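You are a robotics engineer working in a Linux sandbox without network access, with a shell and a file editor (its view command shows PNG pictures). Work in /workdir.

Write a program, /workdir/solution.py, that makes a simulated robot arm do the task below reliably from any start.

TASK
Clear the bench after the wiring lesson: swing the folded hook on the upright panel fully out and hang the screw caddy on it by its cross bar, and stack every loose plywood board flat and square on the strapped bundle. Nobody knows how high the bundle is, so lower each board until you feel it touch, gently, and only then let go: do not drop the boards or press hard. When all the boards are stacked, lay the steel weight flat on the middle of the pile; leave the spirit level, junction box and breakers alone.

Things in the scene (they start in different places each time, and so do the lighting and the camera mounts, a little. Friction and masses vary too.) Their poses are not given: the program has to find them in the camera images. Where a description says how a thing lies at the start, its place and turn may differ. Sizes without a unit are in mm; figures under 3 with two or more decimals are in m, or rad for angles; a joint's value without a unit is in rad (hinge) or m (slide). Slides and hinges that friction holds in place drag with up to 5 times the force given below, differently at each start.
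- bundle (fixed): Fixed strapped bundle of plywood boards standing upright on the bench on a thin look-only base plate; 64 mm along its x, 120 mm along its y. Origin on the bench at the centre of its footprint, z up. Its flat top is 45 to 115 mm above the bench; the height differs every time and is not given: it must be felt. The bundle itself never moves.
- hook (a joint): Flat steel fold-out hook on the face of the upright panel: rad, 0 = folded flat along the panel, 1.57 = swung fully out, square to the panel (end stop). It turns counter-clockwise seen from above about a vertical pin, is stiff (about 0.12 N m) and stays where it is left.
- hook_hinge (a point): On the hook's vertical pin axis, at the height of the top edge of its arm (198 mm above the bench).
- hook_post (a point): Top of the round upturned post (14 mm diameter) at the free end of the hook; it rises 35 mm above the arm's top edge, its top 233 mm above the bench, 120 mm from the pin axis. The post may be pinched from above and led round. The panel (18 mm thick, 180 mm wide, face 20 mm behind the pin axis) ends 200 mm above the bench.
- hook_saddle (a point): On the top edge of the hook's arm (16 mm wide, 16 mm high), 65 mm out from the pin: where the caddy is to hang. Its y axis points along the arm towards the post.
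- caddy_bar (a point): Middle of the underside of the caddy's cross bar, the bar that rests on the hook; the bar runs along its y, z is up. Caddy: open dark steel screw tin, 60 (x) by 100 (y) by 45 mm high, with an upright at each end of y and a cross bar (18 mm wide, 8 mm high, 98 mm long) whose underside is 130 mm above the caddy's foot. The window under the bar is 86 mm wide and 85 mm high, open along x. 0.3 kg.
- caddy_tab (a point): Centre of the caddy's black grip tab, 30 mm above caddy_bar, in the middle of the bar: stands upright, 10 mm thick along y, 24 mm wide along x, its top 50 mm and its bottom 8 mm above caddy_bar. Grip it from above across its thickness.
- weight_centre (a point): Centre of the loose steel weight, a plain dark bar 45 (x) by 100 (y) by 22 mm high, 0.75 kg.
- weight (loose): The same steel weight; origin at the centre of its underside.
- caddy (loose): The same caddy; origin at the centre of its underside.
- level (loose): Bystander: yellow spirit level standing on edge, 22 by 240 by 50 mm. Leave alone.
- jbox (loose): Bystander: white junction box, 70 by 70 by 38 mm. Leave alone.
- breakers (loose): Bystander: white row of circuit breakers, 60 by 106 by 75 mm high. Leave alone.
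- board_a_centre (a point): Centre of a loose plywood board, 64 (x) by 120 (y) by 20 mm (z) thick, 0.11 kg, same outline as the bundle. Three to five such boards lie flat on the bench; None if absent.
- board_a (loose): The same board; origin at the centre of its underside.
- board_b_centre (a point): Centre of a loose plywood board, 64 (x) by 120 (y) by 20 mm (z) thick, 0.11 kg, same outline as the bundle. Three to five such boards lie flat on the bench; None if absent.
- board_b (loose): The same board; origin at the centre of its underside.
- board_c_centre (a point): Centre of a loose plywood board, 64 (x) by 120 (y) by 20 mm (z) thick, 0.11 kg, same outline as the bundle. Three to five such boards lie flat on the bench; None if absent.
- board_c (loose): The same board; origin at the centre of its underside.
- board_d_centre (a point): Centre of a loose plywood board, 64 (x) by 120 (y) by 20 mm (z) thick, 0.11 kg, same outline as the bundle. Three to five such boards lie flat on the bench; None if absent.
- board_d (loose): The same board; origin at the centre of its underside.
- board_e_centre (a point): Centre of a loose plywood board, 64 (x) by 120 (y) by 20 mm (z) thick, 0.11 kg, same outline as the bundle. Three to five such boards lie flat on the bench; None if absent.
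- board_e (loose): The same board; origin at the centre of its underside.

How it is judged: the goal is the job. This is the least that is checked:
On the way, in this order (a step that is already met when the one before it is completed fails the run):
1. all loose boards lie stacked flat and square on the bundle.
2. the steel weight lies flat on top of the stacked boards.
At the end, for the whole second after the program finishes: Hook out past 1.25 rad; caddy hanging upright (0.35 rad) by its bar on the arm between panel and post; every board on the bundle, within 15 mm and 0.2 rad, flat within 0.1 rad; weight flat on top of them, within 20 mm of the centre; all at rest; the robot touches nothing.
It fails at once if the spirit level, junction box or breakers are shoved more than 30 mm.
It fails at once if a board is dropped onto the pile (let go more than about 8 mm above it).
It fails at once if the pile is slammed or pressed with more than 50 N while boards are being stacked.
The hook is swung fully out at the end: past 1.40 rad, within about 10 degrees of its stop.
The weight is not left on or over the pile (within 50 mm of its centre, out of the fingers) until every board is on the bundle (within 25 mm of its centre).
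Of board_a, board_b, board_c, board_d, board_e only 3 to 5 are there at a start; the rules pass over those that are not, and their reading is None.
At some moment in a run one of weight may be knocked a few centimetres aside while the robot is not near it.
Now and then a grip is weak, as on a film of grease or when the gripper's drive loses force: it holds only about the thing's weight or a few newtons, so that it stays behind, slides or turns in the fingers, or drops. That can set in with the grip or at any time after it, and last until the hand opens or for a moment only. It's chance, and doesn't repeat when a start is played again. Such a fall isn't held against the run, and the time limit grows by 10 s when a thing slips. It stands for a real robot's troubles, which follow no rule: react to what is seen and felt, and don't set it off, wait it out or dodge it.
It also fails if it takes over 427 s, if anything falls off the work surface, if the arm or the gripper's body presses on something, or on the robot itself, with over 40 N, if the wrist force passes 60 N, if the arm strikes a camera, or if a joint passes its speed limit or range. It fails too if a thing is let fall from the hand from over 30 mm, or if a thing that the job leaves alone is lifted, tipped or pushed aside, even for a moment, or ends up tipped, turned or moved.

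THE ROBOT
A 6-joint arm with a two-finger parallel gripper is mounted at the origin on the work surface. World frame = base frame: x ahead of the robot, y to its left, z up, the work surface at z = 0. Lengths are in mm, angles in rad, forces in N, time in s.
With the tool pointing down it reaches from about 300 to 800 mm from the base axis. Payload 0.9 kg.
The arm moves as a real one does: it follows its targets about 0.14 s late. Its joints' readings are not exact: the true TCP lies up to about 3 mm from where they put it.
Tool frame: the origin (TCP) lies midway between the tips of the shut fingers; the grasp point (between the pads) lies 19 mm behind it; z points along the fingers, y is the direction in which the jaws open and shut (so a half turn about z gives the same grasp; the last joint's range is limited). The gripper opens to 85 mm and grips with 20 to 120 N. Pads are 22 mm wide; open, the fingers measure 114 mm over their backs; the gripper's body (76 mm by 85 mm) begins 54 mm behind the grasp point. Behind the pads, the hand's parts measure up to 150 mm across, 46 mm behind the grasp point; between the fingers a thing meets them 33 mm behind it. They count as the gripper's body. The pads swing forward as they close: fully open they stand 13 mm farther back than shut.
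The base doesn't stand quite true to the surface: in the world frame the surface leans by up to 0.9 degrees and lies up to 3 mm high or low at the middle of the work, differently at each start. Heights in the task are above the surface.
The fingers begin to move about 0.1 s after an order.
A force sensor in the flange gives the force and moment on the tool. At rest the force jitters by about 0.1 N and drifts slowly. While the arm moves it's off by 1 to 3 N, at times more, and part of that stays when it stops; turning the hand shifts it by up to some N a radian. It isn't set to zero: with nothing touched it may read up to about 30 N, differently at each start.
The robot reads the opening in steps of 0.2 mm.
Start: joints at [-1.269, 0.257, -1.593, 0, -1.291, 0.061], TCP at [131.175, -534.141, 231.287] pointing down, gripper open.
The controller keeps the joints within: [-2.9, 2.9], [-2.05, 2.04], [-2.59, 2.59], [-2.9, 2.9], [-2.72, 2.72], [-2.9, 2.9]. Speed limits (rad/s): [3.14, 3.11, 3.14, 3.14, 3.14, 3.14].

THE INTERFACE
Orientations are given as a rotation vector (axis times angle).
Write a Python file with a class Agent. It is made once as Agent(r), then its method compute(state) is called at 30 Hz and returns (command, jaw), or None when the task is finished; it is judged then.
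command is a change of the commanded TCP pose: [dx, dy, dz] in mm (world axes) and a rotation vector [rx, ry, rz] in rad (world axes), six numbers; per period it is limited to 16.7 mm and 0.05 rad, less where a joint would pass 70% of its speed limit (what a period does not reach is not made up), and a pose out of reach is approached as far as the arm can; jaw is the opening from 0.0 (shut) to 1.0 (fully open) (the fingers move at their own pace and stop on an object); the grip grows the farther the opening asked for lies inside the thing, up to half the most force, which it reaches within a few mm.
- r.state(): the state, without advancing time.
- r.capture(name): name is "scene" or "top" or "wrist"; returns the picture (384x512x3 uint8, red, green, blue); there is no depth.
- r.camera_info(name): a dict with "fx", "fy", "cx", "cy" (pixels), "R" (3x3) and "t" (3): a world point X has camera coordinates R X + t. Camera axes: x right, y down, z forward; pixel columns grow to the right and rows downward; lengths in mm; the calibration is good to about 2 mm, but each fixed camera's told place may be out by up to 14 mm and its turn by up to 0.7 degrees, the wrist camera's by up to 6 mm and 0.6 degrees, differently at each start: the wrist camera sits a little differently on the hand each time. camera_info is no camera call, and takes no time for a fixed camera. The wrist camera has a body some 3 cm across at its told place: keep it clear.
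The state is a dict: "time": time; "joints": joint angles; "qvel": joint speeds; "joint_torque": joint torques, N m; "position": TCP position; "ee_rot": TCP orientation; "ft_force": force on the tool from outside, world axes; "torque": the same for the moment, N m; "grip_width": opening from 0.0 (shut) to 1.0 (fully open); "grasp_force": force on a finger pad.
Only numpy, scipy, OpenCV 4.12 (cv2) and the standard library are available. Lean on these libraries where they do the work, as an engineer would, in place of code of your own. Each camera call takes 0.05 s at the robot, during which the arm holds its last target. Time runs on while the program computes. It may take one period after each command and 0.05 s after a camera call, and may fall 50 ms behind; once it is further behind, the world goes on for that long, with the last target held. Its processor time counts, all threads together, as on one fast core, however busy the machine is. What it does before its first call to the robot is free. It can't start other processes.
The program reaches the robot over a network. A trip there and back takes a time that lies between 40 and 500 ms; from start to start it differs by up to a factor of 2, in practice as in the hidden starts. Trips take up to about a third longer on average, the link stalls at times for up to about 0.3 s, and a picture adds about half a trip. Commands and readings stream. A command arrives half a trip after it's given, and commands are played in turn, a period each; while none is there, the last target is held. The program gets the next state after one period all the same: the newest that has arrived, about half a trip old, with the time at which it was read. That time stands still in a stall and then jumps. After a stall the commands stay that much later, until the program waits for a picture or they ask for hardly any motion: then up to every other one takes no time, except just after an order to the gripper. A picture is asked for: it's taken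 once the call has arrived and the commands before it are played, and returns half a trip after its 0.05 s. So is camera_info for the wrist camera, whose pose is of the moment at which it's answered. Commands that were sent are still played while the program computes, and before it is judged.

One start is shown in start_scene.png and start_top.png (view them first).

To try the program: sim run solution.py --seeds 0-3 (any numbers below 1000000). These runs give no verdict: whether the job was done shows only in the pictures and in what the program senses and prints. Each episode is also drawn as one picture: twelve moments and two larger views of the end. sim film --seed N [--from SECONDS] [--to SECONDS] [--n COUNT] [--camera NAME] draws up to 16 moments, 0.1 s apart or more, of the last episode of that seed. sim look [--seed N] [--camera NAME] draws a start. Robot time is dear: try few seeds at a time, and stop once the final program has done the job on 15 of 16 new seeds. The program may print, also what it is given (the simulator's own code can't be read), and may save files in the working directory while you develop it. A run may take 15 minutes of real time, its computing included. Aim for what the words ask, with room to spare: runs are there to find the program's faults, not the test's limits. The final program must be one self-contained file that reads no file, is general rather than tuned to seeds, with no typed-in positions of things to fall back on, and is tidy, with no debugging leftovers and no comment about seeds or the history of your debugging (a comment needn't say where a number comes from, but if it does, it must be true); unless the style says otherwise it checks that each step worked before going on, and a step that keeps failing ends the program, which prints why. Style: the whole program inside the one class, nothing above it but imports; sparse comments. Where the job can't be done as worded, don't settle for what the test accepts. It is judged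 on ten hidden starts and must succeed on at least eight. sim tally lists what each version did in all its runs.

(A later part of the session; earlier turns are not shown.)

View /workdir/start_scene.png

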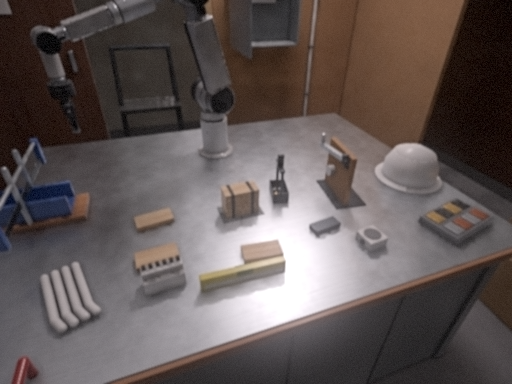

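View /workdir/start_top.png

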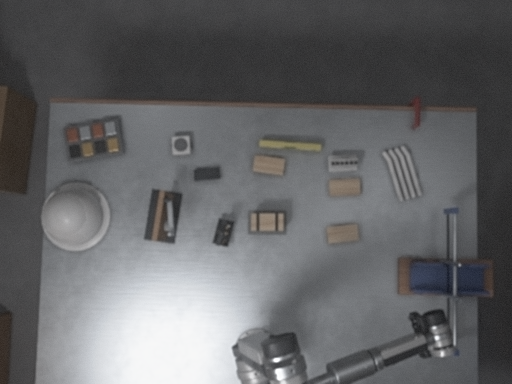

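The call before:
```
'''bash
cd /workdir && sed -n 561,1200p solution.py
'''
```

```text
            if stale < 2:
                gone += speed(gone) / self.RATE
            yield from self.step(path(min(gone, length)))
        return False

    def feel_down(self, gap, margin):
        """Lowers until a touch, which is expected `gap` below, give or take `margin`."""
        start = self.pose.copy()
        return (yield from self.feel(lambda s: start - [0, 0, s, 0, 0, 0], max(gap, 0) + margin, np.array([0, 0, -1.0]),
                                     lambda s: 3.5 if s < gap - margin else 1.1))

    # ---------------------------------------------------------------- looking

    def picture(self):
        yield from self.settle()
        image = self.r.capture("wrist")
        return self.make_view(image, self.r.state())

    def look(self, point, yaw, height, pitch=0.0):
        """A picture with the point in the part of the frame that the fingers leave free."""
        rot = self.turn(yaw, pitch) @ self.DOWN
        ray, eye = rot @ self.mount_rot @ [0, -0.22, 1], rot @ self.mount_pos
        pos = point - ray * (point[2] - height - eye[2]) / ray[2] - eye
        pos[:2] *= np.clip(np.hypot(*pos[:2]), 320, np.sqrt(790 ** 2 - height ** 2)) / np.hypot(*pos[:2])
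        poses = self.within_range(np.r_[pos, yaw, pitch, 0])
        if not poses:
            return (yield from self.look(point, yaw + np.pi, height, pitch))
        if self.clearance(self.hand_at(poses[0], 85), self.obstacles()) < 16:
            return (yield from self.look(point, yaw, height + 20, pitch))
        self.jaw = 1.0
        yield from self.travel(poses[0])
        return (yield from self.picture())

    def look_twice(self, point, yaw, height):
        views = []
        for side in (-50, 50):
            views.append((yield from self.look(point + self.turn(yaw) @ [0, side, 0], yaw, height)))
        return views

    def nearest_yaw(self, yaw):
        return self.pose[3] + self.wrap(yaw - self.pose[3], np.pi)

    def best_views(self, t, views, count=2):
        return sorted(views, key=lambda v: -len(self.visible(t, v, 10, self.present())[0]))[:count]

    def locate(self, t, views, reach, yaw_range):
        avoid = [o for o in self.present() if o is not t and o.kind != "panel" and t.q[2] < 10]
        self.search(t, self.best_views(t, views), reach, yaw_range, others=self.present(), avoid=avoid)
        self.refine([t], views, self.present())
        return t.support

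    def choose(self, candidates, views, reach):
        """The candidate that the views bear out best."""
        for t in candidates:
            self.locate(t, views, reach, 0.31)
        return max(candidates, key=lambda t: t.support, default=None)

    def survey(self):
        """Finds the things roughly from the top, then calibrates the wrist camera on the wooden ones."""
        found = self.scan(self.r.capture("top"), self.r.camera_info("top"))
        info = self.r.camera_info("wrist")
        state = self.r.state()
        self.sent_pos, self.sent_rot = np.array(state["position"]), Rotation.from_rotvec(state["ee_rot"]).as_matrix()
        self.pose = np.r_[self.sent_pos, Rotation.from_matrix(self.sent_rot @ self.DOWN).as_euler("ZYX")]
        self.mount_rot = self.sent_rot.T @ np.array(info["R"]).T
        self.mount_pos = self.sent_rot.T @ (-np.array(info["R"]).T @ info["t"] - self.sent_pos)
        self.focal, self.centre = np.array([info["fx"], info["fy"]]), np.array([info["cx"], info["cy"]])

        kinds = {k: [t for t in found if t.kind == k] for k in ("bundle", *self.SHAPES)}
        if not kinds["board"] or not kinds["weight"]:
            raise self.Failure("the top camera shows no boards or no weight")
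        self.bundle, self.slab, self.caddy = kinds["bundle"][0], kinds["slab"][0], kinds["caddy"][0]
        self.bundle.q[6] = 80
        self.things = wooden = [self.bundle] + kinds["board"]
        spots = np.array([t.q[:3] for t in wooden])
        middle = (spots.min(0) + spots.max(0)) / 2
        corner = np.array([spots[:, 0].max() + 50, spots[:, 1].min() + 90, 0])
        right = np.pi / 2
        yield from self.move_to_height(300)
        views = []
        for point, yaw, pitch in ((middle, -right, 0.0), (middle, -right, -0.4), (middle, 0, 0.0), (corner, 0, 0.0),
                                  (kinds["weight"][0].q[:3] - [50, 0, 0], 0, 0.0), (middle, right, -0.4),
                                  (self.bundle.q[:3], right, 0.3)):
            views.append((yield from self.look(point, yaw, 290, pitch)))

        for t in wooden:
            heights = np.arange(45, 116, 10) if t is self.bundle else None
            t.support = self.search(t, self.best_views(t, views[:5]), 45, 0.11, heights, wooden)
        matches = []
        for t, view in itertools.product(wooden, views):
            if len(self.visible(t, view, 10, wooden)[0]) > 20:
                pose = t.q.copy()
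                if self.search(t, [view], 20, 0, None, wooden, 2.0) > 0.4:
                    matches.append(self.measure(t, view, 3, wooden))
                t.q = pose
        self.solve(wooden, matches, calibrate=True)
        self.refine(wooden, views, wooden, calibrate=True)
        if self.bundle.support < 0.4:
            raise self.Failure("the bundle was not found")
        self.things = [self.bundle]
        for t in sorted(kinds["board"], key=lambda t: -t.support):
            if t.support > 0.5 and self.is_possible(t):
                self.things.append(t)
        self.loose = self.things[1:]
        if len(self.loose) < 3:
            raise self.Failure("fewer than three boards were found")
        self.top_shift = np.median([t.q[:2] - t.rough for t in self.things], axis=0)
        for t in found:
            if t.kind not in ("board", "bundle"):
                t.q[:2] += self.top_shift
        self.weight = self.choose(kinds["weight"], views, 20)
        if self.weight.support < 0.58:
            self.weight = kinds["weight"][0]
        bystanders = [self.choose(kinds[k], views, 40) for k in ("level", "breakers", "jbox")]
        self.locate(self.caddy, views, 20, 0.31)
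        self.things += [self.weight, self.caddy] + [t for t in bystanders if t and t.support > 0.3]

    def find_panel(self):
        """Finds the panel's pose, which of its faces carries the hook, and the hook's angle."""
        slab, along = self.slab, self.wrap(self.slab.q[3] + np.pi / 2, np.pi)
        views = []
        for yaw in (along + np.sign(self.pose[3] - along) * np.pi / 2, along):
            views.append((yield from self.look(slab.q[:3] + [0, 0, 200], yaw, 365)))
        self.locate(slab, views, 30, 0.21)
        options = []
        for yaw in (slab.q[3] + np.pi / 2, slab.q[3] - np.pi / 2):
            options.append(self.thing("panel", *(slab.q[:3] - self.turn(yaw) @ [60, -29, 0])[:2], yaw))
            self.fit_hook(options[-1], views)
        self.panel = max(options, key=lambda t: t.post_support)
        if slab.support < 0.5 or self.panel.post_support < 0.3:
            raise self.Setback("the hook's post was not found")
        self.things.append(self.panel)
        self.hook_seen = True

    def fit_hook(self, panel, views):
        self.search(panel, views, 0, 0, np.arange(-0.02, 1.62, 0.015))
        self.refine([panel], views)
        matches = [self.measure(panel, v, 2.5, ()) for v in views]
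        panel.post_support = sum((m.close & (m.points[:, 2] > 230)).sum() for m in matches) / (20 * len(views))

    def on_hook(self, distance, z, angle=None):
        """The point at a distance from the pin along the hook's arm."""
        heading = self.panel.q[3] + (self.panel.q[6] if angle is None else angle)
        return np.r_[self.panel.q[:2] + distance * np.array([np.cos(heading), np.sin(heading)]), z]

    def ways_to_lie(self, t):
        """(z, pitch, roll) of the ways in which a fallen thing may lie, the likeliest first."""
        if t.kind == "caddy":
            return [(0, 0, 0), (68, 0, 0), (11, 0, 0.22), (11, 0, -0.22), (11, 0.38, 0), (11, -0.38, 0)]
        _, half_width, _, half_length, _, _ = self.SHAPES[t.kind][0]
        lies = [(0, 0, 0), (self.pile_top(), 0, 0), (20, 0, 0)]
        lies += [(half_length * np.sin(a), 0, a) for a in (0.22, -0.22, 0.45, -0.45, 0.75, -0.75, 1.1, -1.1, np.pi / 2)]
        return lies + [(half_width * np.sin(a), a, 0) for a in (0.4, -0.4, 0.9, -0.9, np.pi / 2)]

    def is_possible(self, t):
        """Whether the thing could lie so without reaching into the bench or another thing."""
        rot, origin, low, high = self.boxes(t)[0]
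        inside = np.array(list(itertools.product(*np.linspace(low + 5, high - 5, 7).T))) @ rot.T + origin
        return inside[:, 2].min() > 0 and not any((((inside - o) @ r > a) & ((inside - o) @ r < b)).all(1).any()
                                                  for r, o, a, b in self.obstacles(t))

    def find_again(self, t):
        """Looks for a thing that has fallen or been knocked aside: round its last place, then from the top."""
        t.lost = True
        others, centre = self.present(), np.r_[t.q[:2], 0]
        _, half_width, _, half_length, _, _ = self.SHAPES[t.kind][0]
        for from_top in (False, True):
            if from_top:
                centre = yield from self.spot_from_top(t)
            views = yield from self.look_twice(centre + [0, 0, 40], self.pose[3], 320)
            best, best_score = None, 0.0
            for i, (z, pitch, roll) in enumerate(self.ways_to_lie(t)):
                guess, tilted = self.thing(t.kind, *centre[:2], 0, z), bool(pitch or roll)
                guess.q[4:6] = pitch, roll
                avoid = [o for o in others if z < 10 and o.kind != "panel"]
                self.search(guess, views[:1], 130, np.pi / 2, pitch=3.5, avoid=avoid)
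                self.search(guess, views, 25, 0.11, others=others, avoid=avoid)
                self.refine([guess], views, others, range(6) if tilted else (0, 1, 3), reaches=(5, 4, 2.5))
                outline = len(views) * (half_width + half_length)  # edge points round the top face
                score = min(guess.support, guess.evidence / outline + 0.1) - 0.06 * tilted
                if score > best_score and self.is_possible(guess):
                    best, best_score = guess, score
                if best_score > 0.85 and i > 0:
                    break
            if best_score > (0.5 if t.kind == "caddy" else 0.63):
                t.q, t.lost = best.q, False
                return
        raise self.Setback(f"the {t.kind} is not to be seen")

    def spot_from_top(self, t):
        """Where the top camera shows a thing of this kind that is not accounted for."""
        yield from self.travel(np.r_[self.turn(-0.9) @ [330, 0, 330], -0.9, 0, 0])
        yield from self.settle()
        alike = ("board", "bundle") if t.kind == "board" else ("weight", "caddy")
        for seen in self.scan(self.r.capture("top"), self.r.camera_info("top")):
            if seen.kind in alike and all(self.apart(o, seen) > 40 for o in self.present()):
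                return np.r_[seen.q[:2], 0]
        return np.r_[self.bundle.q[:2], 0]

    # ---------------------------------------------------------------- picking and placing

    def plan_grasp(self, t):
        """The best grasp, trading room round the hand against holding the middle in the camera's view."""
        width, is_caddy = self.GRIP_WIDTH[t.kind], t.kind == "caddy"
        height = 143 if is_caddy else 6 - self.pad_setback(width)
        shifts = {"board": (0, 10, -10, 20, -20, 30, -30), "weight": (0, 6, -6, 12, -12), "caddy": (0,)}[t.kind]
        lie = self.turn(*t.q[3:6])
        upright = self.turn(t.q[3], t.q[4], np.clip(t.q[5], -0.5, 0.5))
        obstacles = self.obstacles(t)
        options = []
        for turn, shift, slack in itertools.product((0, np.pi), shifts, (20, 14, 9)):
            angles = Rotation.from_matrix(upright @ self.turn(turn + np.pi / 2 * (not is_caddy))).as_euler("ZYX")
            for pose in self.within_range(np.r_[t.q[:3] + lie @ [0, shift, height] + [0, 0, self.TIP], angles]):
                room = self.clearance(self.hand_at(pose, width + slack) + self.hand_at(pose, width), obstacles)
                hidden = max(0, shift * np.cos(turn))
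                merit = (2 * min(room, 5) + min(room, 10) + 0.4 * slack - 0.3 * abs(shift) - 0.2 * hidden
                         - 0.5 * abs(pose[3] - self.pose[3]) - 100 * (room < self.LEAST_ROOM))
                options.append(SimpleNamespace(merit=merit, room=room, pose=pose, opening=width + slack))
        return max(options, key=lambda o: o.merit)

    def pick(self, t):
        grasp = self.plan_grasp(t)
        pose, opening = grasp.pose, grasp.opening
        if abs(t.q[4]) > 0.55:
            raise self.Setback(f"the {t.kind} leans too steeply to be gripped")
        if grasp.room < self.LEAST_ROOM:
            raise self.Setback(f"there is no room for the fingers round the {t.kind}")
        rot, width = self.turn(*pose[3:]) @ self.DOWN, self.GRIP_WIDTH[t.kind]
        self.jaw = opening / 85
        yield from self.travel(pose - np.r_[rot[:, 2] * (55 if t.kind == "caddy" else 35), 0, 0, 0])
        yield from self.settle()
        yield from self.move(pose, 60)
        yield from self.settle()
        # The pads swing forward under load, so the grip stays light until the lift begins.
        yield from self.set_jaw(width + 3)
        yield from self.set_jaw(width - 1.5)
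        if self.opening() > width + 3:
            yield from self.let_go(opening)
            t.lost = True
            raise self.Setback(f"the {t.kind} does not lie as it seemed to")
        self.held, t.lost = t, True
        self.slack_opening, self.picked_from, self.picked_pose = opening, t.q.copy(), pose
        self.held_pos, self.held_rot = rot.T @ (t.q[:3] - pose[:3]) + [0, 0, 1], rot.T @ self.turn(*t.q[3:6])
        self.shifted = t.q[4:6].any()
        self.jaw = (width - 8) / 85
        yield from self.move_to_height(pose[2] + 20, 70)

    def let_go(self, opening):
        self.held = None
        yield from self.set_jaw(opening)
        yield from self.move_to_height(self.pose[2] + 50, 100)

    def check_grip(self):
        """Measures how the thing lies in the hand now. A board or the weight may have turned about the
        jaws' axis; the caddy hangs below that axis and only slides."""
        view = yield from self.picture()
        pos, rot = self.tool_pose(view)
        expected = self.carried(np.r_[pos, Rotation.from_matrix(rot @ self.DOWN).as_euler("ZYX")])
        is_caddy, pivot = expected.kind == "caddy", pos - 12 * rot[:, 2]

        def fit(angle, drop, free, reach=0):
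            t = self.thing(expected.kind, 0, 0, 0)
            t.outline_only = not is_caddy
            t.q[3:6] = expected.q[3:6] + [0, 0, angle]
            swing = self.turn(*t.q[3:6]) @ self.turn(*expected.q[3:6]).T
            t.q[:3] = pivot + swing @ (expected.q[:3] - pivot) - [0, 0, drop]
            if reach:
                self.search(t, [view], reach, 0, others=self.present(), pitch=1.5)
< truncated lines 269-275 >
... (0, 1, 2, 5), 15) for sign in (1, -1)
                                          for angle in (0.15, 0.3, 0.5, 0.75) for drop in (0, 8)]
            for group in (slid, turned):
                for t in group:
                    between_pads = abs((t.q[:3] - expected.q[:3]) @ rot[:, 1]) < 3
                    lead = 1.0 if any(best is g for g in group) else 1.4
                    if between_pads and t.support > 0.65 and t.evidence > lead * best.evidence:
                        best = t
        if best.support < 0.35:
            raise self.Setback(f"the {best.kind} has shifted too far in the fingers")
        if best is unturned and abs(best.q[2] - expected.q[2]) < 3:
            best = fit(0, 0, (0, 1))
        else:
            self.shifted = True
        self.held_pos, self.held_rot = rot.T @ (best.q[:3] - pos), rot.T @ self.turn(*best.q[3:6])

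    def set_down(self, position, yaw, margin):
        """Lowers the held thing onto the place by feel and lets go; returns how much higher it was felt."""
        t = self.held

        def gap():
            return self.carried(self.pose).q[2] - position[2]

        yield from self.check_grip()
        for _ in range(3):
            yield from self.move(self.pose_to_put(position + [0, 0, gap()], yaw), 40)
            if (yield from self.feel_down(gap(), margin)):
                if t.kind != "caddy" and (self.shifted or gap() > 3):
                    yield from self.seat()
                break
            before = gap()
            yield from self.check_grip()
            if gap() > before + 2.5:
                break  # it rests on the place and has slid up between weak fingers
        else:
            raise self.Setback(f"the {t.kind} touched nothing where it was to rest")
        yield from self.wait(0.4)
        t.q = self.carried(self.pose).q
        felt = t.q[2] - position[2]
        yield from self.let_go(self.slack_opening)
        return felt

    def seat(self):
        """Eases the grip and lowers on, so that a thing which touches with one end pivots flat."""
        start = self.pose[2]
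        self.jaw = (self.GRIP_WIDTH[self.held.kind] - 1) / 85
        yield from self.wait(0.8)
        while self.state["ft_force"][2] - self.unloaded < 10 and self.pose[2] > start - 25:
            yield from self.step(self.pose - [0, 0, 1.3 / self.RATE, 0, 0, 0])

    def put_back(self):
        """Returns the held thing to where it was taken from, by feel: how low it hangs is not known."""
        t = self.held
        if t.kind == "caddy" and self.hangs(self.carried(self.pose), 135):
            rest = 68
        else:
            rest, droop = self.picked_from[2], {"board": 100, "weight": 65, "caddy": 40}[t.kind]
            yield from self.move_to_height(self.pose[2] + droop, 100)
            yield from self.travel(np.r_[self.picked_pose[:2], self.pose[2], self.picked_pose[3:]])
            yield from self.move(self.picked_pose + [0, 0, droop, 0, 0, 0], 150)
        yield from self.feel_down(self.carried(self.pose).q[2] - rest + 4, 4)
        t.q = self.carried(self.pose).q
        yield from self.let_go(self.slack_opening)

    def drag_free(self, t):
        """Slides a hemmed-in thing into the open, with the shut fingertips pressed on its top."""
        top, obstacles = t.q[2] + self.SHAPES[t.kind][0][5], self.obstacles(t)
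        lie, now = t.q.copy(), self.clearance(self.boxes(t), obstacles)
        options = []
        for heading, length in itertools.product(np.arange(12) * np.pi / 6 + t.q[3], (20, 35, 55)):
            shift = self.turn(heading) @ [length, 0, 0]
            path = [self.boxes(self.thing(t.kind, *(lie[:2] + s * shift[:2]), lie[3]))[0] for s in (0.25, 0.5, 0.75, 1)]
            if self.clearance(path, obstacles) < min(now - 1, 12):
                continue
            t.q[:3] = lie[:3] + shift
            merit = self.plan_grasp(t).merit
            t.q[:3] = lie[:3]
            for quarter in range(4):
                for pose in self.within_range(np.r_[lie[:2], top + self.TIP, lie[3] + quarter * np.pi / 2, 0, 0]):
                    hand = self.hand_at(pose, 0) + self.hand_at(pose + np.r_[shift, 0, 0, 0], 0)
                    hand_room = self.clearance(hand, obstacles)
                    if hand_room > self.LEAST_ROOM:
                        options.append((merit + min(hand_room, 10) - 0.08 * length, pose, shift))
        if not options:
            raise self.Setback(f"the {t.kind} is hemmed in")
        _, pose, shift = max(options, key=lambda o: o[0])
        self.jaw = 0.0
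        yield from self.travel(pose + [0, 0, 30, 0, 0, 0])
        yield from self.set_jaw(0)
        yield from self.move(pose + [0, 0, 5, 0, 0, 0], 50)
        yield from self.settle()
        unloaded = self.state["ft_force"][2]
        if not (yield from self.feel_down(5, 5)):
            raise self.Setback(f"the fingertips did not meet the {t.kind}")
        yield from self.wait(0.5)
        count = int(np.linalg.norm(shift) / 8 * self.RATE)
        for _ in range(count):
            ease = np.clip(0.04 * (self.state["ft_force"][2] - unloaded - 14), -0.5, 1.5) / self.RATE
            yield from self.step(self.pose + np.r_[shift[:2] / count, ease, 0, 0, 0])
        yield from self.wait(0.3)
        yield from self.move_to_height(self.pose[2] + 30, 60)
        t.q[:3] += shift

    def topple(self, t):
        """Pushes over a thing that has landed on its edge or end, from the side with more room."""
        normal = self.turn(*t.q[3:6])[:, 2] * [1, 1, 0]
        normal /= np.linalg.norm(normal)
        middle = t.q[:3] + 10 * self.turn(*t.q[3:6])[:, 2]
        height, obstacles, options = 2 * middle[2], self.obstacles(t), []
        for direction, half_turn in itertools.product((normal, -normal), (0, np.pi)):
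            yaw = np.arctan2(direction[1], direction[0]) + np.pi / 2 + half_turn
            for pose in self.within_range(np.r_[(middle - 42 * direction)[:2], height - 14 + self.TIP, yaw, 0, 0]):
                push = np.r_[direction * (22 + 0.6 * height), 0, 0, 0]
                fallen = self.thing(t.kind, *(middle + (10 + height / 2) * direction)[:2], t.q[3])
                swept = self.hand_at(pose, 0) + self.hand_at(pose + push, 0)
                if self.clearance(swept, obstacles) > self.LEAST_ROOM:
                    options.append((self.clearance(self.boxes(fallen), obstacles), pose, push))
        if not options:
            raise self.Setback(f"the {t.kind} stands on edge where it cannot be pushed over")
        _, pose, push = max(options, key=lambda o: o[0])
        self.jaw = 0.0
        yield from self.travel(pose + [0, 0, 35, 0, 0, 0])
        yield from self.set_jaw(0)
        yield from self.move(pose, 50)
        length = np.linalg.norm(push)
        yield from self.feel(lambda s: pose + push * s / length, length, push[:3] / length, lambda s: 8.0, 8.0)
        yield from self.move_to_height(self.pose[2] + 60, 100)
        t.lost = True

    # ---------------------------------------------------------------- the steps of the job

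    def see_hook(self, yaw):
        views = yield from self.look_twice(self.on_hook(40, 200, np.pi / 2), yaw, 340)
        self.fit_hook(self.panel, views)
        self.hook_seen = self.panel.post_support > 0.3
        if not self.hook_seen:
            raise self.Setback("the hook's post is not to be seen")

    def swing_hook(self):
        """Takes the post loosely between the pads and leads it round until the stop is felt."""
        out = np.pi / 2
        bearing = np.arctan2(self.panel.q[1], self.panel.q[0])
        yaw = bearing + self.wrap(self.panel.q[3] + out / 2 - bearing, np.pi) - out / 2

        def pose_at(angle):
            return np.r_[self.on_hook(self.POST_RADIUS, 209 + self.TIP, angle), yaw + angle, 0, 0]

        if not self.hook_seen:
            yield from self.see_hook(yaw + out)
        start = self.panel.q[6]
        self.jaw = 40 / 85
        yield from self.travel(pose_at(start) + [0, 0, 45, 0, 0, 0])
        yield from self.settle()
        yield from self.move(pose_at(start), 70)
        self.hook_seen = False
        yield from self.set_jaw(17)
        near = max(start, out - 0.025)
        yield from self.follow(lambda s: pose_at(start + s * (near - start)), 0.5 + 2.2 * (near - start))
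        tangent = -self.turn(self.panel.q[3])[:, 0]
        yield from self.feel(lambda s: pose_at(near + s / self.POST_RADIUS), 15, tangent, lambda s: 1.5, 4.0)
        self.panel.q[6] = out
        yield from self.let_go(40)
        yield from self.see_hook(yaw + out)
        if self.panel.q[6] < out - 0.05:
            raise self.Setback("the hook is not fully out")
        self.report(f"hook out at {self.panel.q[6]:.2f} rad")

    def from_pin(self, t):
        """How far the thing lies from the pin, along the hook's arm and across it."""
        return ((t.q[:3] - self.panel.q[:3]) @ self.turn(self.panel.q[3] + self.panel.q[6]))[:2]

    def hangs(self, caddy, highest=76):
        along, across = self.from_pin(caddy)
        return 20 < along < 108 and abs(across) < 25 and 55 < caddy.q[2] < highest

    def hang_caddy(self):
        """Threads the caddy's window over the post, then lowers its bar onto the arm."""
        caddy, heading = self.caddy, self.panel.q[3] + self.panel.q[6]
        if not caddy.lost:
            views = yield from self.look_twice(caddy.q[:3] + [0, 0, 100], self.nearest_yaw(caddy.q[3]), 290)
            caddy.lost = self.locate(caddy, views, 25, 0.31) < 0.45
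        if caddy.lost:
            yield from self.find_again(caddy)
        if self.hangs(caddy):
            return
        along = self.from_pin(caddy)[0]
        yield from self.pick(caddy)
        if along < 175:  # beside the arm: come out past the post first
            outward = self.turn(heading) @ [185 - along, 0, 14]
            yield from self.travel(self.pose + np.r_[outward, 0, 0, 0], descend=False)
        yield from self.travel(self.pose_to_put(self.on_hook(185, 34), heading), descend=False)
        yield from self.move(self.pose_to_put(self.on_hook(185, 126), heading), 200)
        yield from self.check_grip()
        yield from self.move(self.pose_to_put(self.on_hook(185, 126), heading), 60)
        yield from self.move(self.pose_to_put(self.on_hook(65, 126), heading), 120)
        yield from self.check_grip()
        yield from self.move(self.pose_to_put(self.on_hook(65, 68 + 18), heading), 80)
        yield from self.set_down(self.on_hook(65, 68), heading, 5)
        view = yield from self.look(self.on_hook(65, 170), self.pose[3], 340)
        caddy.q[2:6] = 68, caddy.q[3], 0, 0
        self.locate(caddy, [view], 15, 0.2)
        if caddy.support < 0.4 or not self.hangs(caddy):
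            raise self.Setback("the caddy is not seen hanging on the hook")
        caddy.lost = False
        self.report(f"caddy hung {self.from_pin(caddy)[0]:.0f} mm from the pin")

    def pile_top(self):
        return self.bundle.q[6] + 20 * len(self.stacked)

    def on_pile(self, t):
        return abs(t.q[2] - self.pile_top()) < 6 and self.apart(t, self.bundle) < 70

    def is_square(self, t):
        askew = abs(self.wrap(t.q[3] - self.bundle.q[3], np.pi))
        return self.on_pile(t) and self.apart(t, self.bundle) < 6 and askew < 0.07

    def see_closely(self, t, yaw):
        """Brings the thing's pose up to date from close above it."""
        if not t.lost:
            top = t.q[:3] + [0, 0, 20]
            view = yield from self.look(top, yaw, top[2] + 130)
            reach, yaw_range = (90, 0.8) if t is self.weight and t.q[2] < 10 else (20, 0.21)
            t.lost = self.locate(t, [view], reach, yaw_range) < 0.65
        if t.lost:
            yield from self.find_again(t)

    def stack(self, t):
        """Lays a board or the weight square on the pile."""
        if t.lost:
            yield from self.find_again(t)
            if self.stacked and not self.on_pile(t) and self.apart(t, self.bundle) < 160:
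                self.loose.append(self.stacked.pop())  # the fall may have shifted the top board: check it again
                return
        if t is not self.weight and t.q[2] < 10 and self.apart(t, self.weight) < 190:
            yield from self.see_closely(self.weight, self.pose[3])  # it may have been knocked into the way
        yield from self.see_closely(t, self.plan_grasp(t).pose[3])
        if self.turn(*t.q[3:6])[2, 2] < 0.3:
            yield from self.topple(t)
            yield from self.find_again(t)
        if not self.is_square(t):
            if self.plan_grasp(t).room < self.LEAST_ROOM:
                yield from self.drag_free(t)
                yield from self.see_closely(t, self.pose[3])
            yield from self.pick(t)
            offset = np.clip(np.median(self.felt), -8, 4) if self.felt else 0.0
            place = np.r_[self.bundle.q[:2], self.pile_top() + offset]
            yield from self.move_to_height(max(self.pose[2], self.pose_to_put(place + [0, 0, 18], t.q[3])[2]), 200)
            yield from self.check_grip()
            yield from self.travel(self.pose_to_put(place + [0, 0, 18], self.bundle.q[3]))
            self.felt.append(offset + (yield from self.set_down(place, self.bundle.q[3], 4 if self.felt else 6)))
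            t.q[2:6], t.lost = (self.pile_top(), t.q[3], 0, 0), False
            yield from self.see_closely(t, self.pose[3])
            if not self.is_square(t):
                raise self.Setback(f"the {t.kind} does not lie square on the pile")
        self.stacked.append(t)
        self.report(f"{t.kind} on the pile, {self.apart(t, self.bundle):.1f} mm off centre")
        self.loose = [o for o in self.loose if o is not t]

    def stack_next(self):
        """Takes the boards with room round them first, the nearest before the pile grows; the weight last."""
        def priority(t):
            if t.lost or t.q[2] > 3:
                return 100 + t.q[2] + 1000 * t.lost
            return min(self.plan_grasp(t).room, 5) - self.apart(t, self.bundle) / 200

        yield from self.stack(max(self.loose, key=priority) if self.loose else self.weight)

    def attempt(self, step, tries=5):
        for _ in range(tries):
            try:
                if self.held:
                    yield from self.put_back()
                yield from step()
                return
            except self.Setback as trouble:
                reason = trouble
                self.report(reason)
            if not self.held:
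                yield from self.move_to_height(self.pose[2] + 50, 100)
        raise self.Failure(f"{reason} ({tries} tries)")

    def run(self):
        yield from self.attempt(self.survey, 2)
        for step in (self.find_panel, self.swing_hook, self.hang_caddy):
            yield from self.attempt(step)
        while not any(t is self.weight for t in self.stacked):
            yield from self.attempt(self.stack_next)
        self.report(f"done: hook out, caddy hung, {len(self.stacked) - 1} boards and the weight stacked")
```

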